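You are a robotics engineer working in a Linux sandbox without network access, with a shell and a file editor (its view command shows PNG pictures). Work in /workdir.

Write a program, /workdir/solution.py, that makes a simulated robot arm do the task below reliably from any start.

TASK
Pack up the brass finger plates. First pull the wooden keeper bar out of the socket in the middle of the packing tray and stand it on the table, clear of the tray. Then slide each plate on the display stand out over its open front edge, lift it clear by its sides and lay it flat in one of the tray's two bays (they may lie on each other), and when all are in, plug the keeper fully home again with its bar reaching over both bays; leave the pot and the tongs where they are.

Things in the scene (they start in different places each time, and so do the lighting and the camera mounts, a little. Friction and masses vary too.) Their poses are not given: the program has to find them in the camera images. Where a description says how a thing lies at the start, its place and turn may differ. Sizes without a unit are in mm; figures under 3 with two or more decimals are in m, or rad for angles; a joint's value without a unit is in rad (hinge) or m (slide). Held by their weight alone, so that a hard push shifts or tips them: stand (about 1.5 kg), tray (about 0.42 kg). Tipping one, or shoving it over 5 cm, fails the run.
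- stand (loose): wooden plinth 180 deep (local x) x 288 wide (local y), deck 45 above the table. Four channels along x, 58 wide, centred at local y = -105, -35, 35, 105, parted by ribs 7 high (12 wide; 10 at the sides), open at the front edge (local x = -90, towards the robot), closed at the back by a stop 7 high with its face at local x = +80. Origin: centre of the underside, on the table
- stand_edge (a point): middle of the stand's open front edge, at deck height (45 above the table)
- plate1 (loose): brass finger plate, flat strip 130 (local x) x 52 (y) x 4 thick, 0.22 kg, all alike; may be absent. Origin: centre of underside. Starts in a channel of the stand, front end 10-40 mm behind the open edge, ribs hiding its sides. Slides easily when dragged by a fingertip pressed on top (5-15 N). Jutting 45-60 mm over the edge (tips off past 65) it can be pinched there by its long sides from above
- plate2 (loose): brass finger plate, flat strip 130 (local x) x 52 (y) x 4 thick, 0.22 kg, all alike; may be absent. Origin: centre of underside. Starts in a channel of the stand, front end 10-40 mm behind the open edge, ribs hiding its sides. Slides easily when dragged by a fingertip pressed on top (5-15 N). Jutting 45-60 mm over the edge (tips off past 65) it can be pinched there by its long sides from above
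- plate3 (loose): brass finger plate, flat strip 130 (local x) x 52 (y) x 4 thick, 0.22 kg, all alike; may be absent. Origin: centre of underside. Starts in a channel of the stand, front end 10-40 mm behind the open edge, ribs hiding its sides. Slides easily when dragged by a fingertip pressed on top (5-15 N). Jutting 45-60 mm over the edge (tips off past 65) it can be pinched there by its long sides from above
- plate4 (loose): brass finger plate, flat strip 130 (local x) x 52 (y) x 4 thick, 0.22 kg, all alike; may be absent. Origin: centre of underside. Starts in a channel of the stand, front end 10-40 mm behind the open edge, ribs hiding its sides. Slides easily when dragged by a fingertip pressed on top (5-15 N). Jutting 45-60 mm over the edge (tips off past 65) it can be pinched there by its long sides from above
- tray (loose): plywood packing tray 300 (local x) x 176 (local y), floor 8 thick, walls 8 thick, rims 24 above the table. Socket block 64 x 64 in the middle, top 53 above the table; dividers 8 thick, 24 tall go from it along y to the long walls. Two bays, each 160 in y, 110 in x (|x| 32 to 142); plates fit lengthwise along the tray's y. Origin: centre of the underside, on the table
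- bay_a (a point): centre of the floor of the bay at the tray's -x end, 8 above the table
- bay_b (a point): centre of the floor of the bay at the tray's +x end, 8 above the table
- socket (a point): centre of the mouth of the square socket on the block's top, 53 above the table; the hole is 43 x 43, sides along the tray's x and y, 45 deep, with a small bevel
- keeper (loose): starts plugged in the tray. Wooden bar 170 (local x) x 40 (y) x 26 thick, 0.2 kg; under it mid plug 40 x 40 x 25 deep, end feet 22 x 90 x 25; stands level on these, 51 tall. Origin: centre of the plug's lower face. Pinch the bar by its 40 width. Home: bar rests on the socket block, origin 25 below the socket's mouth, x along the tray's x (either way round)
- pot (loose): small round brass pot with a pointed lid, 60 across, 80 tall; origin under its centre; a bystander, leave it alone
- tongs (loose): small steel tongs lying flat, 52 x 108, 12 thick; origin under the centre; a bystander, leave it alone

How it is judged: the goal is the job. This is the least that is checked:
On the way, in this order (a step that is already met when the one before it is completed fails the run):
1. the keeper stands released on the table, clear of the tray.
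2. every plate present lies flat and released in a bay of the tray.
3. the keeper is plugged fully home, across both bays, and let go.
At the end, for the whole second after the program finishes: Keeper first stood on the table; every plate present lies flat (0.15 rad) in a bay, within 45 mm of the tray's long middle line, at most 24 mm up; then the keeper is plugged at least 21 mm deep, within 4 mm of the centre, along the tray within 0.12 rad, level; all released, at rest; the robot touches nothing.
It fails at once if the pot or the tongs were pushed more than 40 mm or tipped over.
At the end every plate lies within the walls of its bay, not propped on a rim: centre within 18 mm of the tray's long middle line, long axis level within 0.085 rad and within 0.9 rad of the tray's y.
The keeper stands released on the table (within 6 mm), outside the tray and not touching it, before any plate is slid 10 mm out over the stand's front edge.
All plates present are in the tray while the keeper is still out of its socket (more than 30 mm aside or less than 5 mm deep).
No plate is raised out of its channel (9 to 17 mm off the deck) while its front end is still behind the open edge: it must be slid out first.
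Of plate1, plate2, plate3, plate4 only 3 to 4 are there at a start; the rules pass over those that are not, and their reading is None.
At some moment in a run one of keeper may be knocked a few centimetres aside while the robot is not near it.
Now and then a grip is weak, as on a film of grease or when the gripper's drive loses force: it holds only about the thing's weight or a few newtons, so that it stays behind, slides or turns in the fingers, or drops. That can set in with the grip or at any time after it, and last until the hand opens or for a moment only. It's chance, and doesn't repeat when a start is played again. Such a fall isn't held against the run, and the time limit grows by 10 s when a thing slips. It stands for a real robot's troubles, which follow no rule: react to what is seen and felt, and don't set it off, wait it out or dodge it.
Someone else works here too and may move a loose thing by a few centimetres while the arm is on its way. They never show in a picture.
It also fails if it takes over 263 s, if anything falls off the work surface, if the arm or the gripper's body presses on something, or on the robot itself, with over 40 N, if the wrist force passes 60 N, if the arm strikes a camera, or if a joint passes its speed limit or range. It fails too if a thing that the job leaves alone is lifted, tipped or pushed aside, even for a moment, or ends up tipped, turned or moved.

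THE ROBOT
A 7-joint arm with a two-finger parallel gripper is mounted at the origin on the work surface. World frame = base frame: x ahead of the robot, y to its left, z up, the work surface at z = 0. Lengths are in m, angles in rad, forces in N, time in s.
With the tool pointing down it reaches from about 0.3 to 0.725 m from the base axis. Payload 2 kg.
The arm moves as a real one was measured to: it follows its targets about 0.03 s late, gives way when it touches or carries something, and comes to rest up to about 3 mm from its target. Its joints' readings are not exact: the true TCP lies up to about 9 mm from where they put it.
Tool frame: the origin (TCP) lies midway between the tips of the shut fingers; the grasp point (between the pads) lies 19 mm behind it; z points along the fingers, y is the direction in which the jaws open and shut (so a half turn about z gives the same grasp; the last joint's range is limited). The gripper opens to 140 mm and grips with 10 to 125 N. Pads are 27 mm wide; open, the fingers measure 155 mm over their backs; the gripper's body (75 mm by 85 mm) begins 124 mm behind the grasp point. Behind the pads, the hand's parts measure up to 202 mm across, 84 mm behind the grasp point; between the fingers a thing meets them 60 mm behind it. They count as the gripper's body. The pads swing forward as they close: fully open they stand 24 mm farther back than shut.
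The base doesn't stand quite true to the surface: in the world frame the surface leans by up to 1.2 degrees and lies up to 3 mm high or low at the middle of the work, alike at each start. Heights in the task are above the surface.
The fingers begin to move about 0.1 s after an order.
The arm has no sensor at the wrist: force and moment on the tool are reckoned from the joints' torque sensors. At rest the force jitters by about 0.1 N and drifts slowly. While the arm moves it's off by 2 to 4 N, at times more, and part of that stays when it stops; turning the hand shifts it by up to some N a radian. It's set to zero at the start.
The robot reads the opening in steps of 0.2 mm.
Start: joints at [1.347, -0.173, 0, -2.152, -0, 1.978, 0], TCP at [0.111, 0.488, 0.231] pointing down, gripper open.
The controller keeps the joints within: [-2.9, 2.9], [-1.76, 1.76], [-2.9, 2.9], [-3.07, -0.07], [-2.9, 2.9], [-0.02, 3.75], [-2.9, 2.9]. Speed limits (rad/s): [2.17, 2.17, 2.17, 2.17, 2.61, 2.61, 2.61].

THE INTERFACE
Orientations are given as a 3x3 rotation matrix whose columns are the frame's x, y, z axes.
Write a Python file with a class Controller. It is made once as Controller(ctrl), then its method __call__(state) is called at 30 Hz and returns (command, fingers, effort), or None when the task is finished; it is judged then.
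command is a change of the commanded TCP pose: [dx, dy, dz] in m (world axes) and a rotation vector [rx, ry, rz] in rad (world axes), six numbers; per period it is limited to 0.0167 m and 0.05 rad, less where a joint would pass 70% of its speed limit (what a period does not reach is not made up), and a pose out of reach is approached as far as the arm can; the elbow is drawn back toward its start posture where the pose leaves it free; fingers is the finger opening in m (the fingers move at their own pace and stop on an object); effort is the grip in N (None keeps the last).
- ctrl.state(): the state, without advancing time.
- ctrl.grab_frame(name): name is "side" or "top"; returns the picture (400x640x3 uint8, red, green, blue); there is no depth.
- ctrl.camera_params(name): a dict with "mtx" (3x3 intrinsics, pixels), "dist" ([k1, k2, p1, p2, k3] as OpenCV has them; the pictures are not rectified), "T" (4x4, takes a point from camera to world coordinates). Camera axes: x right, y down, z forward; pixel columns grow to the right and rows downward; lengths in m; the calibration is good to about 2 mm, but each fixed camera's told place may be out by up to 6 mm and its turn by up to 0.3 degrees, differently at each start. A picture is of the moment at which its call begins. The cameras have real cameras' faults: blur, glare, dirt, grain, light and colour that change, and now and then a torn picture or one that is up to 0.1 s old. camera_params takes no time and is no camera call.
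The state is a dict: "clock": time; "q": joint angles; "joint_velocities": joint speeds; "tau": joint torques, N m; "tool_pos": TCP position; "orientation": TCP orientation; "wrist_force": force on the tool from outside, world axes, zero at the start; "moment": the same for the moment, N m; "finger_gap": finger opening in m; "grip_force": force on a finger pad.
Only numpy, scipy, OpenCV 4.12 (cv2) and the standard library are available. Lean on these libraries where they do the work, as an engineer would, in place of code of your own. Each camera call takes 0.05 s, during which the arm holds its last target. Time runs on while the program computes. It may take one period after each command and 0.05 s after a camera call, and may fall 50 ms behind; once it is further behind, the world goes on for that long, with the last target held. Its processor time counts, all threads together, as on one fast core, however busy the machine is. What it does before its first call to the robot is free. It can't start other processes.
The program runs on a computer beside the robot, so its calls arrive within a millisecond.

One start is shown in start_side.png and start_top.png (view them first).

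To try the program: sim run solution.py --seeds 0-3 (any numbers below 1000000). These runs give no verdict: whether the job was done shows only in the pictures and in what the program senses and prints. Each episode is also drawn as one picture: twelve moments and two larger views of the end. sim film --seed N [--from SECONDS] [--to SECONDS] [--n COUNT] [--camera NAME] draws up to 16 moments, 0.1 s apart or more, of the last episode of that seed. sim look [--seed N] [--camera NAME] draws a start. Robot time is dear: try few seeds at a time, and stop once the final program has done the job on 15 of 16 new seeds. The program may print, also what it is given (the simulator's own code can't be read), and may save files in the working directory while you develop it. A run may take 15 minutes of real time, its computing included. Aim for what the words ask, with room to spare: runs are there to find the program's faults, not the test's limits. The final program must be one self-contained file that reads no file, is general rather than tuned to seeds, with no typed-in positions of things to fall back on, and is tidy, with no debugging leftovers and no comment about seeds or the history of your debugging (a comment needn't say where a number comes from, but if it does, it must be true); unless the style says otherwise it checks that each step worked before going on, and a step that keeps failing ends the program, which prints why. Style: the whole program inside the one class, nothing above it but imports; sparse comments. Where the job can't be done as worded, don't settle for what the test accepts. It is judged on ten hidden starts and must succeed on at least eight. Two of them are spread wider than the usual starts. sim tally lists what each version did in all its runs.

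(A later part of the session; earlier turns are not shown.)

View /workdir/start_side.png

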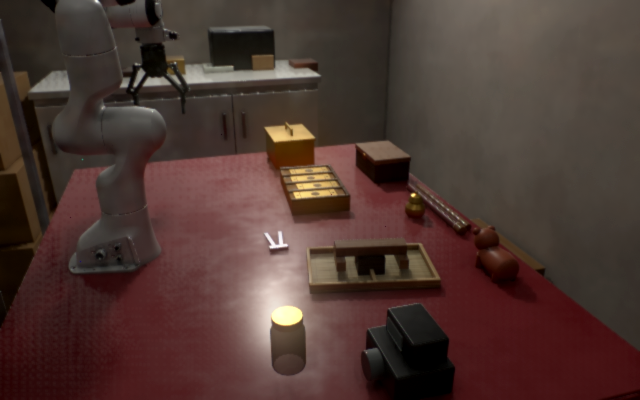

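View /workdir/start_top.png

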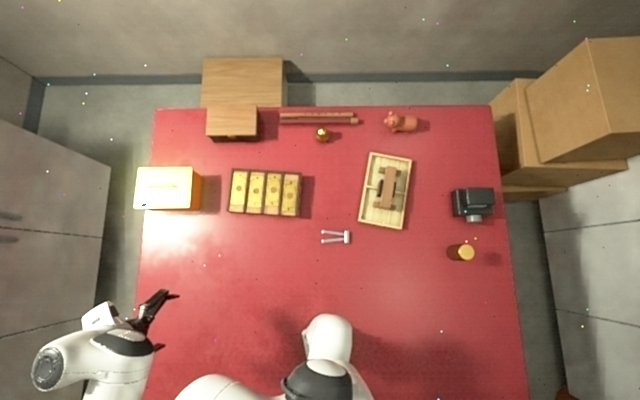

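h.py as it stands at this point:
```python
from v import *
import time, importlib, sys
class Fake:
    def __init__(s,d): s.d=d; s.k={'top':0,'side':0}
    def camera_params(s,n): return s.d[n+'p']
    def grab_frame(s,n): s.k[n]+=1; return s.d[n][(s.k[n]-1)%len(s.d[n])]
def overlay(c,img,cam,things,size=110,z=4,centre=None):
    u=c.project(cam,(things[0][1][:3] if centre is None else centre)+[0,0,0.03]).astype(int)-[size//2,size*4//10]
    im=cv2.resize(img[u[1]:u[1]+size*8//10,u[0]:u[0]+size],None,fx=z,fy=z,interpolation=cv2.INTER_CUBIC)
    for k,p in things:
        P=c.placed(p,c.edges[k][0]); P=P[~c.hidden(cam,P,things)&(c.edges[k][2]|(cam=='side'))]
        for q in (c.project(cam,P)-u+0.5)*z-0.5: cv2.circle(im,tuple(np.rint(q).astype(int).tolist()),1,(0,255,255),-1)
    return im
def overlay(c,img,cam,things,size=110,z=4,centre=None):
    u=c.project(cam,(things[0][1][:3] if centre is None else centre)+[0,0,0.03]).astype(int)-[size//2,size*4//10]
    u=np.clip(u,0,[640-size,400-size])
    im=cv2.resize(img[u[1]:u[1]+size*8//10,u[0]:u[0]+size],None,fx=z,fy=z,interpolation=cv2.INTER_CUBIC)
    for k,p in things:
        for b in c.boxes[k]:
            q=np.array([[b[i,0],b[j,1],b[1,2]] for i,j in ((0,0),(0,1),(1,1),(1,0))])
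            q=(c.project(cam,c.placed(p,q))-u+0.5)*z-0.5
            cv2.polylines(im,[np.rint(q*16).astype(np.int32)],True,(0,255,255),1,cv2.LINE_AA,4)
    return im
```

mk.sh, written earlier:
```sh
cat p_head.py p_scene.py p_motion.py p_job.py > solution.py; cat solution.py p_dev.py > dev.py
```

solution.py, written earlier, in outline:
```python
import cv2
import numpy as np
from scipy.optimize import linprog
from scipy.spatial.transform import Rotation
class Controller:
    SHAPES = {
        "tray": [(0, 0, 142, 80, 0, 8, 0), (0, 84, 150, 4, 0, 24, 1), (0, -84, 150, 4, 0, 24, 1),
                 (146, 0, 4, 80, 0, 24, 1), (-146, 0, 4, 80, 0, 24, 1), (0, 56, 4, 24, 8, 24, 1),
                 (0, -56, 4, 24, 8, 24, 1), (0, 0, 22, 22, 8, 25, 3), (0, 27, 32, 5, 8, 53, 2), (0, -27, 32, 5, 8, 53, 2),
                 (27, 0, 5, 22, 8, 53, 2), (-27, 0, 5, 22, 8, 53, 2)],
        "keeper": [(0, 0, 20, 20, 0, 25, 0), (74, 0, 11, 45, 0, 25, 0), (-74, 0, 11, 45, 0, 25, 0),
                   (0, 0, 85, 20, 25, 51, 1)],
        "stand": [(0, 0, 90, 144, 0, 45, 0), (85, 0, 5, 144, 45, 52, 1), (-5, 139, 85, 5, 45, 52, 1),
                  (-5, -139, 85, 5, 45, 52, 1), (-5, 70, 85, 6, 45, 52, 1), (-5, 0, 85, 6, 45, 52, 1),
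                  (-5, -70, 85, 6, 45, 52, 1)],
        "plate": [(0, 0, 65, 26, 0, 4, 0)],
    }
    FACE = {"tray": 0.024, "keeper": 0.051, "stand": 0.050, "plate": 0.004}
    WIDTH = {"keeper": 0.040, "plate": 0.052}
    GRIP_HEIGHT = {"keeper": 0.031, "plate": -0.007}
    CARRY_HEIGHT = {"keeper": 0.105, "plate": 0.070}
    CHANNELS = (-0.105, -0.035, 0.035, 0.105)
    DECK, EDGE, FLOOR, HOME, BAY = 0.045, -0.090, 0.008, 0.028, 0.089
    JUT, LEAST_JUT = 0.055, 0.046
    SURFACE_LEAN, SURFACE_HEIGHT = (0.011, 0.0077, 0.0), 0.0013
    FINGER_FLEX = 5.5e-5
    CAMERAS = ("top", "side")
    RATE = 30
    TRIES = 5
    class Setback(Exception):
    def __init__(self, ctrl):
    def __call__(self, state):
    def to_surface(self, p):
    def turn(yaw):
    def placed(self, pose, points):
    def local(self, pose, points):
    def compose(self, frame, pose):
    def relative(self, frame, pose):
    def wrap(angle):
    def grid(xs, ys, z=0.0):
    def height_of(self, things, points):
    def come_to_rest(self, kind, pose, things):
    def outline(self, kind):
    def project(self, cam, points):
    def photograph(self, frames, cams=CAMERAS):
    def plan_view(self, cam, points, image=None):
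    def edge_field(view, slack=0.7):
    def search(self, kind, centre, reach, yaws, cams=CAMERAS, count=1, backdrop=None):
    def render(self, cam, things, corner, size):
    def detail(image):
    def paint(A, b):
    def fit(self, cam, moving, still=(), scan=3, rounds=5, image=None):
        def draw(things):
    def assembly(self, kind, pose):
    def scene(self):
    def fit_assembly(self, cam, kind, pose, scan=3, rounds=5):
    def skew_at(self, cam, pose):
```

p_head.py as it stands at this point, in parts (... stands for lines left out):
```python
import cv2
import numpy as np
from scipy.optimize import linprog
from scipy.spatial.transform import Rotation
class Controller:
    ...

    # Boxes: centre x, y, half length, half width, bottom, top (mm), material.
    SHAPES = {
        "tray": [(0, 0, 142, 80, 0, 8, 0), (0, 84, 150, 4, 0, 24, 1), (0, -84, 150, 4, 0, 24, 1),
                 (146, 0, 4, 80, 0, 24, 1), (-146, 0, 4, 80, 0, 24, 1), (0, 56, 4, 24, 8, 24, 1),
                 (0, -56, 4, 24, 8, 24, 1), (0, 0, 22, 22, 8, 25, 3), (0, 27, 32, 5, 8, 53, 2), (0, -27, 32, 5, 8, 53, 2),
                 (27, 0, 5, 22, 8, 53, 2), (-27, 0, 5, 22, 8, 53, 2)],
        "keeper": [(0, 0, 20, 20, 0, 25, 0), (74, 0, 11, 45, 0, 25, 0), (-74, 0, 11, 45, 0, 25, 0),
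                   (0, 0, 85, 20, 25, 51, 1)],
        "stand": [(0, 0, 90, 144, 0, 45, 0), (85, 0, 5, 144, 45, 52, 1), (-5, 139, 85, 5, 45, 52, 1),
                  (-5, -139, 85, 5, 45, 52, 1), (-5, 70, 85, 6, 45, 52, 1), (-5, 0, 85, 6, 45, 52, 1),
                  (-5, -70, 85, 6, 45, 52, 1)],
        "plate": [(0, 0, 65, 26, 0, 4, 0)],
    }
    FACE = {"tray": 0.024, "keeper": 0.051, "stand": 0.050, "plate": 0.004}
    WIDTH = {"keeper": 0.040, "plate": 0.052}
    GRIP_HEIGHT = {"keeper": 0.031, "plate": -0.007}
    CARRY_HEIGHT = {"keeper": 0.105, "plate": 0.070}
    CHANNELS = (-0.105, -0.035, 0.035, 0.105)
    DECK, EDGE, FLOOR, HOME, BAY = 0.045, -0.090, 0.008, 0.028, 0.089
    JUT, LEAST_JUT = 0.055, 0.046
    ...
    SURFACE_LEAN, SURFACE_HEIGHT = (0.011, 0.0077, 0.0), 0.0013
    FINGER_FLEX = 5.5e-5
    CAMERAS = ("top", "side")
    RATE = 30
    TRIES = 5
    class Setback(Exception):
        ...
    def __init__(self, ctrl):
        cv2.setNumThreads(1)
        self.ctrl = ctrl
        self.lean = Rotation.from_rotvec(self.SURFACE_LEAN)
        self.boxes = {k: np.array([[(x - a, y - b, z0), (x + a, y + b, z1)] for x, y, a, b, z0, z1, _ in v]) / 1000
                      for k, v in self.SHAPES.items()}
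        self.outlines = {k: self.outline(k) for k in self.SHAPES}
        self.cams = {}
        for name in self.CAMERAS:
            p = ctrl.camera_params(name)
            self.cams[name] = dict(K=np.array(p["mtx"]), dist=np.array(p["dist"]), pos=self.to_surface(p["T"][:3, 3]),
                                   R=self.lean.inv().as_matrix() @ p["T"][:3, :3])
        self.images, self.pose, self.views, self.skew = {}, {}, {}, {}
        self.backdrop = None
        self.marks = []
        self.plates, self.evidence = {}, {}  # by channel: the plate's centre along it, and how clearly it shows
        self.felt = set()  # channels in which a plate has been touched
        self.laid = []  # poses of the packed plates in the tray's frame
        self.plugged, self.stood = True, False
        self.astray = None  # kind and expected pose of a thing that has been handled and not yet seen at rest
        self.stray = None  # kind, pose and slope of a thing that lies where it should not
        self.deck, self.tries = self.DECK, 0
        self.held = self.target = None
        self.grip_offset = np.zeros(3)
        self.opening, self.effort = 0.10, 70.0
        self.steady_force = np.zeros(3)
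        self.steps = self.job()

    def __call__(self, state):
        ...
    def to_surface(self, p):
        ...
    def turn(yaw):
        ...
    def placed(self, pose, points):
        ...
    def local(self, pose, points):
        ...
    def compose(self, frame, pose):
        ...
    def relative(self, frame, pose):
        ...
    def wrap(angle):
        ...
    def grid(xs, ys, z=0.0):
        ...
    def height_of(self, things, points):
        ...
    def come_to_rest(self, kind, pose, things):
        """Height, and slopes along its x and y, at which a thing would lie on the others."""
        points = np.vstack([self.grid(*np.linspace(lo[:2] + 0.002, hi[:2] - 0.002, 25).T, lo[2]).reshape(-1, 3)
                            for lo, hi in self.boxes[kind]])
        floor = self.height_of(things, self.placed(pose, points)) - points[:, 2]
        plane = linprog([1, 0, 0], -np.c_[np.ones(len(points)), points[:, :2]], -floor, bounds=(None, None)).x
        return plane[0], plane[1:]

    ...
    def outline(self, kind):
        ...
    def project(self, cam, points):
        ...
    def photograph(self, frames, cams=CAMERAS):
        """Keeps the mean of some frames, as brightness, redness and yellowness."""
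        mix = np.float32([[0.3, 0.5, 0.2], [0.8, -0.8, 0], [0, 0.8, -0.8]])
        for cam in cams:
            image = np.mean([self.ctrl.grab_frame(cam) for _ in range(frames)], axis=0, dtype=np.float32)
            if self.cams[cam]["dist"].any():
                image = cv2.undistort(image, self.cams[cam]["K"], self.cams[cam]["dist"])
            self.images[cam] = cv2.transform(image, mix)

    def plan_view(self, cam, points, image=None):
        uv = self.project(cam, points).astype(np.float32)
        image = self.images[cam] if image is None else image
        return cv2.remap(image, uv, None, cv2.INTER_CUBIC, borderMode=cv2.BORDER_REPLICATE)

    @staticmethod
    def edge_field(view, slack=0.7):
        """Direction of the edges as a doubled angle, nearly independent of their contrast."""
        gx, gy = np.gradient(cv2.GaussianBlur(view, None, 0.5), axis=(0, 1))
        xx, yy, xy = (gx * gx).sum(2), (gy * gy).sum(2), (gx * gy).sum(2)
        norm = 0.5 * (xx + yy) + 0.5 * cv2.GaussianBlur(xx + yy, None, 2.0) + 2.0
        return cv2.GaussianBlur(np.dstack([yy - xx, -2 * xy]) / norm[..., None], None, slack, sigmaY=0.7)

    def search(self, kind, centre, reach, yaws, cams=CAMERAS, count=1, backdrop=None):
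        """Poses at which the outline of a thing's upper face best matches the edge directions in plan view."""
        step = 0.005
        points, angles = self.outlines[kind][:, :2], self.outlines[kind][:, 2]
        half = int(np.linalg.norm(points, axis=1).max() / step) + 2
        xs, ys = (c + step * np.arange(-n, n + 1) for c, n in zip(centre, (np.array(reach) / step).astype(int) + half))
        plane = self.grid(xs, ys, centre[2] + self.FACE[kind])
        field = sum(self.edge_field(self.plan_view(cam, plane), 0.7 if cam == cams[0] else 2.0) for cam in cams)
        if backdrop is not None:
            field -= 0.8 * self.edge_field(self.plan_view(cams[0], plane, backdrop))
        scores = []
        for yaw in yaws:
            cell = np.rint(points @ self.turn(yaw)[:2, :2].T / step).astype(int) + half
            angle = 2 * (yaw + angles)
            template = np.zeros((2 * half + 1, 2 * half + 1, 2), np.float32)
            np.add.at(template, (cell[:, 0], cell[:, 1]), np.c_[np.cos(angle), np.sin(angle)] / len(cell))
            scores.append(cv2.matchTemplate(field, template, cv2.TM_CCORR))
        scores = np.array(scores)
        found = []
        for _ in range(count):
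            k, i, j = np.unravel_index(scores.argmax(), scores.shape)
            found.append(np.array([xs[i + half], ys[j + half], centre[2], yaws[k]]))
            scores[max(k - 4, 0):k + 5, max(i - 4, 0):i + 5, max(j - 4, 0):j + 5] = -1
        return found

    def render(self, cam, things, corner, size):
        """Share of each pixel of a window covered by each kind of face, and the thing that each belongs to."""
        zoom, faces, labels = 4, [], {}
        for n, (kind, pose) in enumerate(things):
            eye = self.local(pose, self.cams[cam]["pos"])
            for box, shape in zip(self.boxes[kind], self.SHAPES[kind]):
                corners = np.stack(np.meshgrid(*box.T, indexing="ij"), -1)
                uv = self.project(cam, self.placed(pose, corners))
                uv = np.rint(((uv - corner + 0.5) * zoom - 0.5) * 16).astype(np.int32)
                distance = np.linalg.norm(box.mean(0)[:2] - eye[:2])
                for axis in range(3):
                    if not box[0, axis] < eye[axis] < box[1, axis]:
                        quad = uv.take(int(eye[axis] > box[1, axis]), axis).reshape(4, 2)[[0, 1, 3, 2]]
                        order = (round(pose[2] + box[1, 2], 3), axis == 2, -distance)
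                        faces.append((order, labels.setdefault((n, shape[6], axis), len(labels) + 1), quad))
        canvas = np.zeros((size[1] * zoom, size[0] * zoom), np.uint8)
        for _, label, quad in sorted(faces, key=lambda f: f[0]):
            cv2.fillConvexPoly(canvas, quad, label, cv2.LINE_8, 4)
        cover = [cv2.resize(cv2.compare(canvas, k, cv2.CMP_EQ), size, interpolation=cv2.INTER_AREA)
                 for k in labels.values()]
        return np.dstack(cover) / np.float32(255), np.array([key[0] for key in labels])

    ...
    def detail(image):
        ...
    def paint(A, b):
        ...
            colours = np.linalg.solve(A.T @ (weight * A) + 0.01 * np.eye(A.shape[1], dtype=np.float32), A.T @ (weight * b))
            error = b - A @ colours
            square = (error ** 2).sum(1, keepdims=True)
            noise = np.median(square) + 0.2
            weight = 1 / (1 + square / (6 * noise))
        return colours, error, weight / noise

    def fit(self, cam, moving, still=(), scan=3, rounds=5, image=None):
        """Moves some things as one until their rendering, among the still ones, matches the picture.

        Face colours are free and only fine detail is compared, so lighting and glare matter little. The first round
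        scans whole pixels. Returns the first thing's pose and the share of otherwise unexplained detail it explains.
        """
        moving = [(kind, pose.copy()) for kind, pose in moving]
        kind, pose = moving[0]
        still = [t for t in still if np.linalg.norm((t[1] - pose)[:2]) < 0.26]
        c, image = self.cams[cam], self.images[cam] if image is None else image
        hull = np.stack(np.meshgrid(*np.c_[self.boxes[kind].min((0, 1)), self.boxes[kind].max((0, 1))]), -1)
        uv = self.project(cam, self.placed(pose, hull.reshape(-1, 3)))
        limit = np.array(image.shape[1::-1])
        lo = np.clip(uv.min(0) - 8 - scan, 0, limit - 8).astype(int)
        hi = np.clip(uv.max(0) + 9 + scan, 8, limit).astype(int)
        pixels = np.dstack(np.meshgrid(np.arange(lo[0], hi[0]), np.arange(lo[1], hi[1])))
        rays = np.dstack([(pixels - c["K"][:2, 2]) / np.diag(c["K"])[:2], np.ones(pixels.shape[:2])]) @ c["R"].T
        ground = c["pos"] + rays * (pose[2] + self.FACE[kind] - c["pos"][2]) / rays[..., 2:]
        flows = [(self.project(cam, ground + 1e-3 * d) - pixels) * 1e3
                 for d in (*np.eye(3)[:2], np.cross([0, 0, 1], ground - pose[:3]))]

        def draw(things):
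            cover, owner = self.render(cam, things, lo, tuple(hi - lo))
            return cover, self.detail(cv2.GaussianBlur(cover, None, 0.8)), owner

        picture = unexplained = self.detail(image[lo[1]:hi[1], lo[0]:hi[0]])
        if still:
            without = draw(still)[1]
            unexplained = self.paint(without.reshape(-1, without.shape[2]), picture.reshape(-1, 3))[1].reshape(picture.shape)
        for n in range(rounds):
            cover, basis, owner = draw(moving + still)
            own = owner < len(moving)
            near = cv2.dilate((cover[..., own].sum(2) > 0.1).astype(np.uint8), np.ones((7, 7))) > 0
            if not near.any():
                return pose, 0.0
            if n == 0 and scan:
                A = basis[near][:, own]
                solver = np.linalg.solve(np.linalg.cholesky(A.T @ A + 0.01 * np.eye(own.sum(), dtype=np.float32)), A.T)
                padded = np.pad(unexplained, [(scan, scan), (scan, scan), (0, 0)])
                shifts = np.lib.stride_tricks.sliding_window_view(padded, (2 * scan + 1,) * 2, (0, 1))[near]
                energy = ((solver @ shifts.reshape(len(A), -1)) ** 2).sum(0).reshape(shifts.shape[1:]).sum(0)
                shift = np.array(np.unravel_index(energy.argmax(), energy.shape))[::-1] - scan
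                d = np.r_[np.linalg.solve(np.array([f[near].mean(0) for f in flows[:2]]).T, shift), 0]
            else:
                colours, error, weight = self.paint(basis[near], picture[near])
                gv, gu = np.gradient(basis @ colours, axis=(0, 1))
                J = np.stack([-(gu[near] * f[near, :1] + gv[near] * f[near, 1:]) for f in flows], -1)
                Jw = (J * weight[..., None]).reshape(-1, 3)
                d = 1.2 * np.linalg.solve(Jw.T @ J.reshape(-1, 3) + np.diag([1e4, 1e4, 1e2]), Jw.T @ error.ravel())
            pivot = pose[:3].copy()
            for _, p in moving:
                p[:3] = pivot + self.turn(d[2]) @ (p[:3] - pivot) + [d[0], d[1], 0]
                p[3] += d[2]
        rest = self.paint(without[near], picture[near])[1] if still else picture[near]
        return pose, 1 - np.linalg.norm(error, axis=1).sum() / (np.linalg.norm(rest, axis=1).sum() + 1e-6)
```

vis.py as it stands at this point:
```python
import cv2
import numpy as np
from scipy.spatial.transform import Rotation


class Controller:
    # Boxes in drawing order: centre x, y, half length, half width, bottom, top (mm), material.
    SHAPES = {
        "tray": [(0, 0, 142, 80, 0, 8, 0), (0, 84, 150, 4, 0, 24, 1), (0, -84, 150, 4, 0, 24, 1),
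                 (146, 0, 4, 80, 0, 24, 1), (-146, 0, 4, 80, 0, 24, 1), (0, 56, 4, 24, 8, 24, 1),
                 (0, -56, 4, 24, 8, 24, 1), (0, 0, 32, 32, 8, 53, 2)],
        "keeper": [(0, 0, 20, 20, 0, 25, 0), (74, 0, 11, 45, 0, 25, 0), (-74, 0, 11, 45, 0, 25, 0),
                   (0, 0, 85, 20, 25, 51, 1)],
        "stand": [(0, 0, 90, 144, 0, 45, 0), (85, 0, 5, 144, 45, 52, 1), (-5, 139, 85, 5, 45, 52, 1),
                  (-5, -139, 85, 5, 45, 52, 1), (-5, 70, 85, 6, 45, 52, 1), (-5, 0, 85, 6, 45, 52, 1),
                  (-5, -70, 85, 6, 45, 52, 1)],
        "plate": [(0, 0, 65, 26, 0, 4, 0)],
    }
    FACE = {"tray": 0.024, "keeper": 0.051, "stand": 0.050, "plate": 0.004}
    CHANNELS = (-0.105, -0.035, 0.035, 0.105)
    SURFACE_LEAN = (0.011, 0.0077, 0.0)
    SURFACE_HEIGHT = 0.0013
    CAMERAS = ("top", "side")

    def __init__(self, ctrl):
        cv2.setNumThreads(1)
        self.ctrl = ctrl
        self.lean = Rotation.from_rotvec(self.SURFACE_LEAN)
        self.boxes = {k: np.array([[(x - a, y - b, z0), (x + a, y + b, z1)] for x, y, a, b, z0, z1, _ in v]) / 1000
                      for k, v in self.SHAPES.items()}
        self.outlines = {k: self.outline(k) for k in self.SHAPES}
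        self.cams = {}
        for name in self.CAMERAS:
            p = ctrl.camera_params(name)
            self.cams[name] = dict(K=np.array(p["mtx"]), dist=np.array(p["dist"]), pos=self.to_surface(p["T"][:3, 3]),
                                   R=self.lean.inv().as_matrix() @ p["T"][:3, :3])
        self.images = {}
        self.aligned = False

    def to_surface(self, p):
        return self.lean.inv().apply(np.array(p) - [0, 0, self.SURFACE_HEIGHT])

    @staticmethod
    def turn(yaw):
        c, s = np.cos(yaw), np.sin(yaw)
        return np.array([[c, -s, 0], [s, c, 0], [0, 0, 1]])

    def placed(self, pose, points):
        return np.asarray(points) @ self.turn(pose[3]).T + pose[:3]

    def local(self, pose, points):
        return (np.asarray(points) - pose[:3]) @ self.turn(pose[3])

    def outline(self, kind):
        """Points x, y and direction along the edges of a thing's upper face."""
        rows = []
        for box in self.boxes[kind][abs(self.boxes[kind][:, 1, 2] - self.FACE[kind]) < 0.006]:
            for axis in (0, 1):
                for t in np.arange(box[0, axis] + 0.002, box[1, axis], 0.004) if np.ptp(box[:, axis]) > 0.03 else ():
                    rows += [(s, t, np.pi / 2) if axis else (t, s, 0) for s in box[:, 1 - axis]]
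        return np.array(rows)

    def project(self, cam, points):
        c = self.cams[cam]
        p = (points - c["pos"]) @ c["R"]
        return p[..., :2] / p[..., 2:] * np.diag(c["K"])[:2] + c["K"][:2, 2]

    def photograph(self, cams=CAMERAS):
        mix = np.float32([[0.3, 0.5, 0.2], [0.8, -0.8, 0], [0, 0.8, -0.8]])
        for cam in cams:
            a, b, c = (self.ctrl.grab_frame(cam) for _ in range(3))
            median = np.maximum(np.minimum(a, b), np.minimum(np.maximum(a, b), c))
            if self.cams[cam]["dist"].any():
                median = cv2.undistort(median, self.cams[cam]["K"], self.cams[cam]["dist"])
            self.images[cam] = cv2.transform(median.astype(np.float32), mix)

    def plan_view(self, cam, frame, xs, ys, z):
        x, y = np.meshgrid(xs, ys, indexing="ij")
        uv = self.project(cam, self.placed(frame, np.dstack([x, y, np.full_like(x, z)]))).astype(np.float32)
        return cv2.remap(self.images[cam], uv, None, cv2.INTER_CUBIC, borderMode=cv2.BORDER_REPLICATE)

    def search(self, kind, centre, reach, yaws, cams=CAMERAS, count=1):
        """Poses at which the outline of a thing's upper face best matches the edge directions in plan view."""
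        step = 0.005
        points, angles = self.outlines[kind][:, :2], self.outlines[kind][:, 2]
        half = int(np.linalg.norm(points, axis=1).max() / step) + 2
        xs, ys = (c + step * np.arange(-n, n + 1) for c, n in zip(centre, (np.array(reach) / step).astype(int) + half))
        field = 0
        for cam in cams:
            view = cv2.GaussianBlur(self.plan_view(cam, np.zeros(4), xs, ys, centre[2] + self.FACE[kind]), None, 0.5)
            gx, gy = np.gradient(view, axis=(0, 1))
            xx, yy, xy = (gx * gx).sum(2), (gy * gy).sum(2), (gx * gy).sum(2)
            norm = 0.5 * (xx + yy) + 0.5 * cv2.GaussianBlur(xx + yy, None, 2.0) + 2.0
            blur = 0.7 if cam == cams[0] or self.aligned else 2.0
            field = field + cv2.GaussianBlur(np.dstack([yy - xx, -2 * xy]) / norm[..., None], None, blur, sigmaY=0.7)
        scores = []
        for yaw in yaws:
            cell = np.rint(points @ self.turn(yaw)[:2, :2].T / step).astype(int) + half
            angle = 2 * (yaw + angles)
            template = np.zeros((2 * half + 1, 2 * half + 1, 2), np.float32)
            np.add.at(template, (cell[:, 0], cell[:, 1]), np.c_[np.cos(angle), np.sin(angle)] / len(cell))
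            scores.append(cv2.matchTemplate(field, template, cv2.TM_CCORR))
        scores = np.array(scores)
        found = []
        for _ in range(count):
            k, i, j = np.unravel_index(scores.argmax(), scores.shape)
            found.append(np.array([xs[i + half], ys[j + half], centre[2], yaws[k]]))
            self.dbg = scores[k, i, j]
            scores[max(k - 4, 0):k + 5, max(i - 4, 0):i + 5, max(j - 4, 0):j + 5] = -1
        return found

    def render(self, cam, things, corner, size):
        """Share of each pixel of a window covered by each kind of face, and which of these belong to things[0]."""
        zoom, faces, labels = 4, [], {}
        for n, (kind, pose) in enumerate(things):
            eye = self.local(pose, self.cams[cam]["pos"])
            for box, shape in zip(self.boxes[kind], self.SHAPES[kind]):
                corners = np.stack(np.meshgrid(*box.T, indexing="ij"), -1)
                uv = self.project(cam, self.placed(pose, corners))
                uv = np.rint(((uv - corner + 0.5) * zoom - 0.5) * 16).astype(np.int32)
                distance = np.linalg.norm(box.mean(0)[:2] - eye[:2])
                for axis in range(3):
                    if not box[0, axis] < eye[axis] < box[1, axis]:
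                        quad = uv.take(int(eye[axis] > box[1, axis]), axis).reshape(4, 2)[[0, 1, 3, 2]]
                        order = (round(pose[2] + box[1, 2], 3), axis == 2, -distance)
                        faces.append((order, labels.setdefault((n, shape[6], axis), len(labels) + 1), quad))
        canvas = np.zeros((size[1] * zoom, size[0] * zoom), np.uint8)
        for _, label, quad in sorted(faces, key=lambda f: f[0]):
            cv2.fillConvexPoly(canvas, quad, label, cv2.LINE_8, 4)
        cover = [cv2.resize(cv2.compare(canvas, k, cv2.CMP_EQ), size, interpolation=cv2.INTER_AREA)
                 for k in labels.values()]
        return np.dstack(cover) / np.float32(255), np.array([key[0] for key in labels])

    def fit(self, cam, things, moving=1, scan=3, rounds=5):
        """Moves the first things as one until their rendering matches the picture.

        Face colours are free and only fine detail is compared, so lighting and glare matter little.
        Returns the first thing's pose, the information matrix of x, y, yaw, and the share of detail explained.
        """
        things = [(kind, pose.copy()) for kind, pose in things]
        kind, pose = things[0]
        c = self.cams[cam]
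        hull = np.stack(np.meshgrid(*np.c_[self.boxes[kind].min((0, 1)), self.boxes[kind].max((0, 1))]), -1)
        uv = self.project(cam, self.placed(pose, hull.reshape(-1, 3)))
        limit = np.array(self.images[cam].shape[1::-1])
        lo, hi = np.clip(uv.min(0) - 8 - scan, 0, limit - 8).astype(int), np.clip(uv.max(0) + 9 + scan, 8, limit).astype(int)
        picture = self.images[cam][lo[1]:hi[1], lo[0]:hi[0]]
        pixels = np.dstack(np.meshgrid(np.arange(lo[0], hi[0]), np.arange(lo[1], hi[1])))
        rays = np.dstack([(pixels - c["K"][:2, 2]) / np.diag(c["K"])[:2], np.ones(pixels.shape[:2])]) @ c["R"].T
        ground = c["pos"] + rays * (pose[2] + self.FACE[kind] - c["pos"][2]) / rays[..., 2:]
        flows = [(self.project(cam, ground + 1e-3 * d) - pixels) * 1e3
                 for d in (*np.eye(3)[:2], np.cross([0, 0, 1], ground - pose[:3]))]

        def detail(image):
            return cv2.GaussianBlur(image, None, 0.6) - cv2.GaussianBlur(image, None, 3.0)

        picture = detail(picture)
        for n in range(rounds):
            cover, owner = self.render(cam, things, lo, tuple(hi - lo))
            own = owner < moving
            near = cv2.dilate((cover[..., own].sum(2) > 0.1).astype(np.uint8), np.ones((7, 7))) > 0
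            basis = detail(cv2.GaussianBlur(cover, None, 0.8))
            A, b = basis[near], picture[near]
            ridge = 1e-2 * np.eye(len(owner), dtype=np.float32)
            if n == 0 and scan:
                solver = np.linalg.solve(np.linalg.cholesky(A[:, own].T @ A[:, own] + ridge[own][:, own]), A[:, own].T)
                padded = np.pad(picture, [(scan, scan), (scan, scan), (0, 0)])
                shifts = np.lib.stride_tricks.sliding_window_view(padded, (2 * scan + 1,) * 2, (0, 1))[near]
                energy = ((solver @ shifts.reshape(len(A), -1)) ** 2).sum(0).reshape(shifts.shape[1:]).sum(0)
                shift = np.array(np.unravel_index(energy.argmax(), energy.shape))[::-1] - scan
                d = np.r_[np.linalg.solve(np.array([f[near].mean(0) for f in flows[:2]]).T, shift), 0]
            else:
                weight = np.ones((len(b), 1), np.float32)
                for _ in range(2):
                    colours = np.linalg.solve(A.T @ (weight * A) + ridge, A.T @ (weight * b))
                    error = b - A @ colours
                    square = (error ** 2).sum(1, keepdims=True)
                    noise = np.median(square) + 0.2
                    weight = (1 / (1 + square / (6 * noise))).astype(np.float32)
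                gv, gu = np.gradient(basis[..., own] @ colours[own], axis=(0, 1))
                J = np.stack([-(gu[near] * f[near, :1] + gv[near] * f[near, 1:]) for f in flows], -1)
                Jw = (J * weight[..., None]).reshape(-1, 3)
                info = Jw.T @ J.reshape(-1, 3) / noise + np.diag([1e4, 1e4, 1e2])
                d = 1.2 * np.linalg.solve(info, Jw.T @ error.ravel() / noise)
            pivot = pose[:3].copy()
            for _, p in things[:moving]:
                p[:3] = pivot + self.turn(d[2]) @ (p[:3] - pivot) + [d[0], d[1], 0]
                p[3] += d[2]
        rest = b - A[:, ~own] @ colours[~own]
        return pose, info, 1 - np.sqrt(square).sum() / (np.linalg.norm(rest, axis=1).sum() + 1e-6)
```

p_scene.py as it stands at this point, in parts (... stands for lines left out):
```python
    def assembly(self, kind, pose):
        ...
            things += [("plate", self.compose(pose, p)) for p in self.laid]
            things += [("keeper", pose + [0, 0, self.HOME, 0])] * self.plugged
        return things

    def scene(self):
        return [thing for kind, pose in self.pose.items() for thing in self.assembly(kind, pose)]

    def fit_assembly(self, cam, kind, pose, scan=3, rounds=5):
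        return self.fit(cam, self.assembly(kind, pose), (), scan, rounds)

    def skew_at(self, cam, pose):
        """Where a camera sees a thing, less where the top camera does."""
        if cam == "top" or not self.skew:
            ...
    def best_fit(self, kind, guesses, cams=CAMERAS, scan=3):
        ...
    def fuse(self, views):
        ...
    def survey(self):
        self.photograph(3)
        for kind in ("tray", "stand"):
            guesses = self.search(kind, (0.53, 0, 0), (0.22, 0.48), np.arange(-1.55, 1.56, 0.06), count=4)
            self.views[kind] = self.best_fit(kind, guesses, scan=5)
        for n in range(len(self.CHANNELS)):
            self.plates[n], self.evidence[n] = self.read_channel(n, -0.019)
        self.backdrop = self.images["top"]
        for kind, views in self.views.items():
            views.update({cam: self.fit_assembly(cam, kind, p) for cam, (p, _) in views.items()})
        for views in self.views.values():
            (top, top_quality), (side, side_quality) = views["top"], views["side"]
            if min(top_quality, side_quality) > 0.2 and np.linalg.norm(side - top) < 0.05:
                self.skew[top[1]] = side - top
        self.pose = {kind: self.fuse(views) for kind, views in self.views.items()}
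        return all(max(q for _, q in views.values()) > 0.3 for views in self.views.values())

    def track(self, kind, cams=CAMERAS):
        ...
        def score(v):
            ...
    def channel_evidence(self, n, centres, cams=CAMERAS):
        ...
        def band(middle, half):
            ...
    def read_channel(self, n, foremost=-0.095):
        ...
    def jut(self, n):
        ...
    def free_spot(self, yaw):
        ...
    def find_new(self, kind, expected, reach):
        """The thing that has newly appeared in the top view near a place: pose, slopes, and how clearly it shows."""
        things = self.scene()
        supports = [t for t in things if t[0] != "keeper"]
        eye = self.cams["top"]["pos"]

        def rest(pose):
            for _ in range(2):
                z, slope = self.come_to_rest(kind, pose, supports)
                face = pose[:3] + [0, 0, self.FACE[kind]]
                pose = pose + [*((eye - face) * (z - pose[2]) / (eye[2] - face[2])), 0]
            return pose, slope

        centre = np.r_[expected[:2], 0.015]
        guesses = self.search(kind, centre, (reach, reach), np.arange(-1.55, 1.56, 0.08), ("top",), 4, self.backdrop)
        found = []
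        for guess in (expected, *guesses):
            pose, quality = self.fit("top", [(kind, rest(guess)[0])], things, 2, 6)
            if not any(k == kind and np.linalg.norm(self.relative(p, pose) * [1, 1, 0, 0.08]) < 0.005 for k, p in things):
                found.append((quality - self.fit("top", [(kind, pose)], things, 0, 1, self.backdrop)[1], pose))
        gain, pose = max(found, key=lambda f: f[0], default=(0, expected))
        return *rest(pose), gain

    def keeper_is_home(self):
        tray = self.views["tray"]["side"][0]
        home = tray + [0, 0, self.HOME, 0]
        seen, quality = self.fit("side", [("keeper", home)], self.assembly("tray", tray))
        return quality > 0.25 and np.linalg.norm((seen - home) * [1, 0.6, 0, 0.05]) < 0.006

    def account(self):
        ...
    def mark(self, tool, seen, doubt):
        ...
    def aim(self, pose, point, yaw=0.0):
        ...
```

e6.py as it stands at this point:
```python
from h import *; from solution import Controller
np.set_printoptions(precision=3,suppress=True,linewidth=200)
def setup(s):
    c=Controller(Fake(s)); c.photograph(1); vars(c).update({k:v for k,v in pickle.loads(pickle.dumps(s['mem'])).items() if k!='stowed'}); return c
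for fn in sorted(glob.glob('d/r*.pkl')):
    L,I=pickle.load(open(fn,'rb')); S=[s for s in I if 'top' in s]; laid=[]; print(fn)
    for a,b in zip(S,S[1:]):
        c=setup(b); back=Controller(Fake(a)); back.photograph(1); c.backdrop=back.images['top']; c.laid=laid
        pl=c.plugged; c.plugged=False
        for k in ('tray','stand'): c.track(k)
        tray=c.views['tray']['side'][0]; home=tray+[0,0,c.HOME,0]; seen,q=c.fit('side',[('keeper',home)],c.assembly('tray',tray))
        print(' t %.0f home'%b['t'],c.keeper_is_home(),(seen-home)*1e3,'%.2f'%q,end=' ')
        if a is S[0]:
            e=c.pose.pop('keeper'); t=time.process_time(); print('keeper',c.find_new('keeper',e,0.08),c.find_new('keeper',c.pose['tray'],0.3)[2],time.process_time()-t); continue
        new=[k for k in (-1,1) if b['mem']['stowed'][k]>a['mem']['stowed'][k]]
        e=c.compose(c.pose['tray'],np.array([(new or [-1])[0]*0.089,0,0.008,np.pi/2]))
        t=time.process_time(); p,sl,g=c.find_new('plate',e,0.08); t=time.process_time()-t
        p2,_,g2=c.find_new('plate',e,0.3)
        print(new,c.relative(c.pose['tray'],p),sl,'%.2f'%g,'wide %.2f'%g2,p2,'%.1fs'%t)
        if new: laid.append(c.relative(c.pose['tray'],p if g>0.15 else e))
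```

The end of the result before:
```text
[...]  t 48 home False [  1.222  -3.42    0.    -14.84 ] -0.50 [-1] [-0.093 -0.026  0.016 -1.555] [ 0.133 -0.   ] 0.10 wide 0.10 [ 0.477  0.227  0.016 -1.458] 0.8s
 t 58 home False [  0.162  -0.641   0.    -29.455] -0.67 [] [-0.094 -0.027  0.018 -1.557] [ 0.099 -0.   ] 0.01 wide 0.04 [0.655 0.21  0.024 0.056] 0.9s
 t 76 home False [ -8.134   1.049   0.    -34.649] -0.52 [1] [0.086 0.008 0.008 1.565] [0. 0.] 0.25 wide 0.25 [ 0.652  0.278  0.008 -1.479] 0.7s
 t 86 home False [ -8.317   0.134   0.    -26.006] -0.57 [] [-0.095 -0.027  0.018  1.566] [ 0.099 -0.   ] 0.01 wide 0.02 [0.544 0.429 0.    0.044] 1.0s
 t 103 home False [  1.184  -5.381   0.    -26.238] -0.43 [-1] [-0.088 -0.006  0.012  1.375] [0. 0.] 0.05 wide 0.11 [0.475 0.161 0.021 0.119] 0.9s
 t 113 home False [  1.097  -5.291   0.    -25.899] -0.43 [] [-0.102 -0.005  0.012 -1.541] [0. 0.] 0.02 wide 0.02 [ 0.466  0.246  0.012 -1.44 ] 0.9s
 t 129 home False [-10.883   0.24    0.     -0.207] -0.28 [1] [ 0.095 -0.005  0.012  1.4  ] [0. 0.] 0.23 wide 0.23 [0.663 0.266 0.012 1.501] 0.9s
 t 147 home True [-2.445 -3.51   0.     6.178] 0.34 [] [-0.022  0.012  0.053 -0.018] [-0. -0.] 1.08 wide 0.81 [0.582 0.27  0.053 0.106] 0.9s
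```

```bash
cd /workdir; cat > e7.py <<'E'
from h import *; from solution import Controller
rows=[]
for fn in sorted(glob.glob('d/r*.pkl'))[1:]:
    L,I=pickle.load(open(fn,'rb')); S=[s for s in I if 'top' in s]; r1=[];r2=[]
    for a,b in zip(S,S[1:]):
        if sum(b['mem']['stowed'].values())>sum(a['mem']['stowed'].values()):
            c=Controller(Fake(b)); P=c.placed(b['mem']['pose']['tray'],c.grid(np.arange(0.17,-0.17,-0.0012),np.arange(0.13,-0.13,-0.0012),0.012))
            A,B=[c.plan_view('top',P,s['top'][0].astype(np.float32)) for s in (a,b)]
            R=np.log((B.clip(0)+20)/(A.clip(0)+20)); R-=np.median(R,(0,1))
            r1.append(np.hstack([B,128+R*250]))
    while len(r1)<4: r1.append(r1[0]*0)
    rows.append(np.hstack(r1))
cv2.imwrite('o0.png',np.vstack(rows).clip(0,255).astype(np.uint8)[...,::-1])
E
python3 e7.py
```

View /workdir/o0.png

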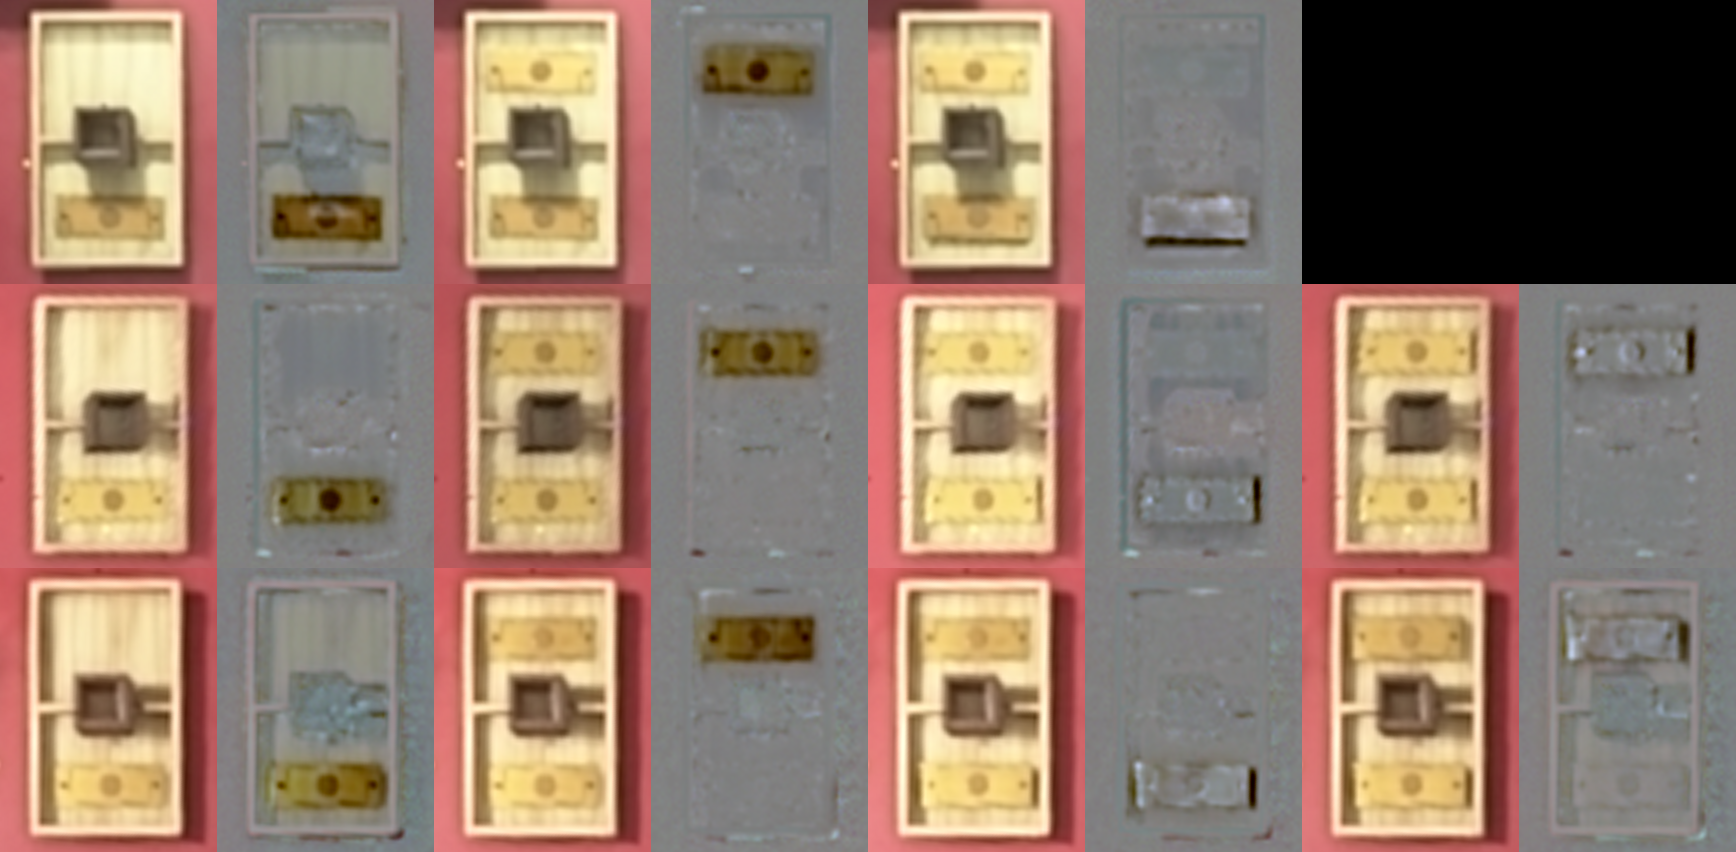

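```bash
cd /workdir; python3 - <<'E'
s=open('p_head.py').read()
a=s.index('        "tray": ['); b=s.index('        "keeper": [')
s=s[:a]+'''        "tray": [(0, 0, 150, 88, 0, 8, 0), (0, 84, 150, 4, 8, 24, 1), (0, -84, 150, 4, 8, 24, 1),
                 (146, 0, 4, 80, 8, 24, 1), (-146, 0, 4, 80, 8, 24, 1), (0, 56, 4, 24, 8, 24, 1),
                 (0, -56, 4, 24, 8, 24, 1), (0, 0, 22, 22, 8, 25, 3), (0, 27, 32, 5, 8, 53, 2),
                 (0, -27, 32, 5, 8, 53, 2), (27, 0, 5, 22, 8, 53, 2), (-27, 0, 5, 22, 8, 53, 2)],
'''+s[b:]
s=s.replace('"plate": [(0, 0, 65, 26, 0, 4, 0)],','"plate": [(0, 0, 65, 26, 0, 4, 0), (0, 0, 11, 11, 4, 4.1, 1), (55, 0, 3, 3, 4, 4.1, 2),\n                  (-55, 0, 3, 3, 4, 4.1, 2)],')
s=s.replace("round(pose[2] + box[1, 2], 3)","round(pose[2] + box[1, 2], 5)").replace("for axis in range(3):\n                    if not box","for axis in range(3) if np.ptp(box[:, 2]) > 0.001 else (2,):\n                    if not box")
s=s.replace("""np.vstack([self.grid(*np.linspace(lo[:2] + 0.002, hi[:2] - 0.002, 25).T, lo[2]).reshape(-1, 3)
                            for lo, hi in self.boxes[kind]])""","""np.vstack([self.grid(*np.linspace(lo[:2] + 0.002, hi[:2] - 0.002, 25).T, lo[2]).reshape(-1, 3)
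                            for lo, hi in self.boxes[kind] if hi[2] - lo[2] > 0.001])""")
s=s.replace("cams=CAMERAS, count=1, backdrop=None):","cams=CAMERAS, count=1):").replace('''        if backdrop is not None:
            field -= 0.8 * self.edge_field(self.plan_view(cams[0], plane, backdrop))
''','')
s=s.replace('''    def plan_view(self, cam, points, image=None):
        uv = self.project(cam, points).astype(np.float32)
        image = self.images[cam] if image is None else image
        return cv2.remap(image, uv''','''    def plan_view(self, cam, points):
        uv = self.project(cam, points).astype(np.float32)
        return cv2.remap(self.images[cam], uv''')
s=s.replace("scan=3, rounds=5, image=None):","scan=3, rounds=5):").replace("self.cams[cam], self.images[cam] if image is None else image","self.cams[cam], self.images[cam]")
s=s.replace("        self.backdrop = None\n","")
s=s.replace("        self.images, self.pose,",'''        # An earlier top picture, and the ratio of the latest to it, are treated as two more cameras.
        self.cams["before"] = self.cams["change"] = self.cams["top"]
        self.images, self.pose,''')
s=s.replace("        mix = np.float32([[0.3, 0.5, 0.2], [0.8, -0.8, 0], [0, 0.8, -0.8]])\n","").replace("cv2.transform(image, mix)","cv2.transform(image, self.MIX)")
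s=s.replace("    RATE = 30","    MIX = np.float32([[0.3, 0.5, 0.2], [0.8, -0.8, 0], [0, 0.8, -0.8]])\n    RATE = 30")
open('p_head.py','w').write(s)
s=open('p_scene.py').read()
s=s.replace('self.backdrop = self.images["top"]','self.images["before"] = self.images["top"]')
a=s.index("        centre = np.r_[expected"); b=s.index("    def keeper_is_home")
s=s[:a]+'''        now, before = (cv2.transform(self.images[cam], np.linalg.inv(self.MIX)) + 20 for cam in ("top", "before"))
        self.images["change"] = cv2.transform(150 * np.log(now / before), self.MIX)
        centre = np.r_[expected[:2], 0.015]
        guesses = self.search(kind, centre, (reach, reach), np.arange(-1.55, 1.56, 0.08), ("change",), 5)
        found = []
        for guess in (expected, *guesses):
            pose, clarity = self.fit("change", [(kind, rest(guess)[0])], (), 2)
            if kind == "keeper":
                pose, clarity = self.fit("top", [(kind, rest(guess)[0])], things, 2, 6)
            now, before = (self.fit(cam, [(kind, pose)], things, 0, 1)[1] for cam in ("top", "before"))
            found.append((clarity + np.clip(2 * (now - before), -1, 0.2), pose))
            self.dbg.append((round(float(clarity),2),round(float(now),2),round(float(before),2)))
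        score, pose = max(found, key=lambda f: f[0])
        return *rest(pose), score

'''+s[b:]
open('p_scene.py','w').write(s)
s=open('e6.py').read()
s=s.replace("c.backdrop=back.images['top']","c.images['before']=back.images['top']; c.dbg=[]").replace("'%.1fs'%t)","'%.1fs'%t,c.dbg[:2])").replace("g>0.15","g>0.3").replace("(seen-home)*1e3,","")
open('e6.py','w').write(s)
E
sh mk.sh; export OMP_NUM_THREADS=1 OPENBLAS_NUM_THREADS=1; python3 e6.py
```

```text
d/r17992284776.pkl
 t 20 home False -0.63 keeper (array([ 0.286, -0.209,  0.   , -1.796]), array([0., 0.]), np.float32(0.8043919)) 0.8043409 3.073663098
 t 30 home False -0.64 [] [-0.075  0.083  0.024  0.047] [0. 0.] 0.22 wide 0.08 [ 0.697 -0.441  0.     1.504] 0.9s [(0.06, 0.08, 0.08), (0.06, -0.43, -0.5)]
 t 39 home False -0.64 [] [-0.167  0.013  0.018 -0.912] [0.195 0.255] 0.10 wide 0.07 [ 0.451 -0.493  0.     1.065] 0.7s [(0.02, 0.03, 0.03), (0.04, -1.18, -1.21)]
d/r17992286338.pkl
 t 20 home False -0.58 keeper (array([ 0.229,  0.305,  0.   , -1.607]), array([0., 0.]), np.float32(0.8151317)) -0.49488997 3.112619454999999
 t 31 home False -0.58 [] [-0.12  -0.023  0.024 -1.562] [-0. -0.] 0.29 wide 0.29 [0.43  0.265 0.024 1.532] 0.7s [(0.08, 0.12, 0.12), (0.2, 0.05, 0.06)]
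 t 47 home False -0.43 [-1] [-0.091 -0.001  0.008  1.548] [0. 0.] 0.74 wide 0.74 [0.461 0.286 0.008 1.502] 0.7s [(0.54, 0.41, 0.04), (0.54, 0.41, 0.04)]
 t 58 home False -0.56 [] [ 0.003 -0.068  0.024  0.231] [0. 0.] 0.05 wide 0.15 [ 0.683  0.258  0.024 -1.598] 0.7s [(0.03, 0.0, 0.0), (0.04, -0.66, -0.66)]
 t 74 home False -0.30 [1] [0.087 0.003 0.008 1.557] [0. 0.] 0.66 wide 0.66 [ 0.638  0.281  0.008 -1.634] 0.7s [(0.46, 0.36, 0.04), (0.46, 0.36, 0.04)]
 t 84 home False -0.44 [] [-0.091 -0.01   0.012  1.533] [0. 0.] 0.18 wide 0.21 [ 0.195  0.262  0.    -1.609] 0.8s [(0.18, -0.1, -0.1), (0.18, -0.59, -0.53)]
 t 102 home False -0.39 [-1] [-0.094 -0.003  0.012  1.518] [0. 0.] 0.56 wide 0.56 [0.458 0.283 0.012 1.471] 0.8s [(0.36, 0.14, 0.04), (0.36, 0.13, 0.01)]
 t 108 home False -0.40 [] [-0.173  0.065  0.014 -1.382] [0.076 0.4  ] 0.06 wide 0.05 [0.757 0.465 0.    0.577] 0.8s [(0.02, 0.0, 0.0), (0.04, 0.03, 0.03)]
 t 126 home True 0.55 [] [-0.108  0.006  0.016 -1.557] [-0.    -0.007] 0.38 wide 0.41 [ 0.566  0.287  0.053 -0.039] 0.9s [(0.1, -0.02, 0.02), (0.17, 0.23, -0.33)]
d/r17992286706.pkl
 t 21 home False -0.81 keeper (array([ 0.296, -0.293,  0.   , -1.389]), array([0., 0.]), np.float32(0.7652674)) 0.77410966 3.0091944910000024
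 t 32 home False -0.81 [] [-0.029  0.025  0.053 -1.347] [0. 0.] 0.09 wide 0.15 [ 0.237 -0.342  0.    -1.649] 0.7s [(0.01, 0.08, 0.08), (0.01, 0.06, 0.06)]
 t 48 home False -0.66 [-1] [-0.088 -0.003  0.008 -1.56 ] [0. 0.] 0.68 wide 0.68 [ 0.487 -0.261  0.008 -1.373] 0.7s [(0.47, 0.19, 0.07), (0.48, 0.2, 0.08)]
 t 58 home False -0.83 [] [0.004 0.062 0.024 0.021] [-0. -0.] 0.14 wide 0.06 [0.418 0.014 0.    1.326] 0.8s [(0.04, 0.01, 0.01), (0.15, -0.09, -0.09)]
 t 74 home False -0.92 [1] [ 0.09  -0.002  0.008 -1.566] [0. 0.] 0.63 wide 0.63 [ 0.661 -0.227  0.008 -1.38 ] 0.7s [(0.48, 0.16, 0.09), (0.48, 0.16, 0.09)]
 t 85 home False -1.04 [] [-0.001  0.061  0.024  0.009] [0. 0.] 0.18 wide 0.19 [ 0.624 -0.168  0.024  0.199] 0.9s [(0.06, -0.03, -0.03), (0.18, -0.05, -0.05)]
 t 101 home False -0.95 [-1] [-0.09  -0.     0.012  1.569] [0. 0.] 0.34 wide 0.34 [ 0.484 -0.257  0.012 -1.386] 1.0s [(0.32, -0.02, -0.03), (0.32, -0.01, -0.02)]
 t 111 home False -0.94 [] [-0.081  0.063  0.024 -0.005] [-0. -0.] 0.35 wide 0.35 [ 0.481 -0.195  0.024  0.184] 1.0s [(0.13, 0.02, 0.04), (0.35, -0.09, -0.08)]
 t 127 home False -0.97 [1] [0.005 0.028 0.053 1.524] [0. 0.] 0.15 wide 0.15 [ 0.572 -0.213  0.053 -1.43 ] 0.9s [(0.28, -0.06, 0.04), (0.28, -0.07, 0.03)]
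 t 147 home True 0.51 [] [-0.063 -0.02   0.02  -1.565] [ 0.063 -0.   ] 0.38 wide 0.45 [ 0.592 -0.237  0.053  0.175] 0.9s [(0.0, 0.02, -0.04), (0.18, 0.1, -0.06)]
d/r17992286824.pkl
 t 21 home False -0.58 keeper (array([0.274, 0.241, 0.   , 1.673]), array([0., 0.]), np.float32(0.6581553)) 0.6585015 2.659602121000006
 t 31 home False -0.57 [] [-0.129 -0.023  0.024 -1.544] [-0. -0.] 0.21 wide 0.21 [ 0.44   0.226  0.024 -1.449] 0.7s [(0.06, 0.02, 0.03), (0.11, 0.07, 0.07)]
 t 48 home False -0.47 [-1] [-0.089 -0.004  0.008 -1.554] [0. 0.] 0.54 wide 0.54 [ 0.478  0.248  0.008 -1.46 ] 0.7s [(0.34, 0.14, 0.03), (0.34, 0.14, 0.04)]
 t 58 home False -0.74 [] [-0.118 -0.032  0.024 -1.53 ] [-0. -0.] 0.05 wide 0.10 [ 0.537  0.498  0.    -1.581] 0.8s [(0.03, -0.14, -0.14), (0.04, -0.63, -0.63)]
 t 76 home False -0.66 [1] [ 0.087 -0.     0.008 -1.569] [0. 0.] 0.73 wide 0.73 [0.654 0.27  0.008 1.67 ] 0.7s [(0.53, 0.23, 0.04), (0.53, 0.23, 0.04)]
 t 86 home False -0.88 [] [-0.128 -0.014  0.02   1.552] [-0.    -0.316] 0.20 wide 0.20 [ 0.441  0.235  0.02  -1.494] 0.9s [(0.1, -0.01, -0.0), (0.19, -0.1, -0.1)]
 t 103 home False -0.69 [-1] [-0.083 -0.003  0.012  1.445] [0. 0.] 0.27 wide 0.27 [0.485 0.25  0.012 1.54 ] 1.1s [(0.17, -0.03, -0.01), (0.16, -0.02, -0.01)]
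 t 113 home False -0.82 [] [-0.119  0.026  0.024 -1.557] [-0. -0.] 0.19 wide 0.16 [ 0.439  0.234  0.02  -1.489] 1.1s [(0.13, 0.05, 0.05), (0.16, -0.09, -0.09)]
 t 129 home False -0.65 [1] [ 0.086 -0.014  0.012 -1.565] [-0. -0.] 0.30 wide 0.30 [ 0.654  0.255  0.012 -1.464] 0.8s [(0.15, -0.02, -0.0), (0.12, -0.04, -0.02)]
 t 147 home True 0.37 [] [-0.063 -0.013  0.012  1.499] [ 0.001 -0.007] 0.40 wide 0.40 [ 0.506  0.242  0.012 -1.54 ] 0.9s [(0.04, 0.0, -0.1), (0.2, 0.19, -0.01)]
```

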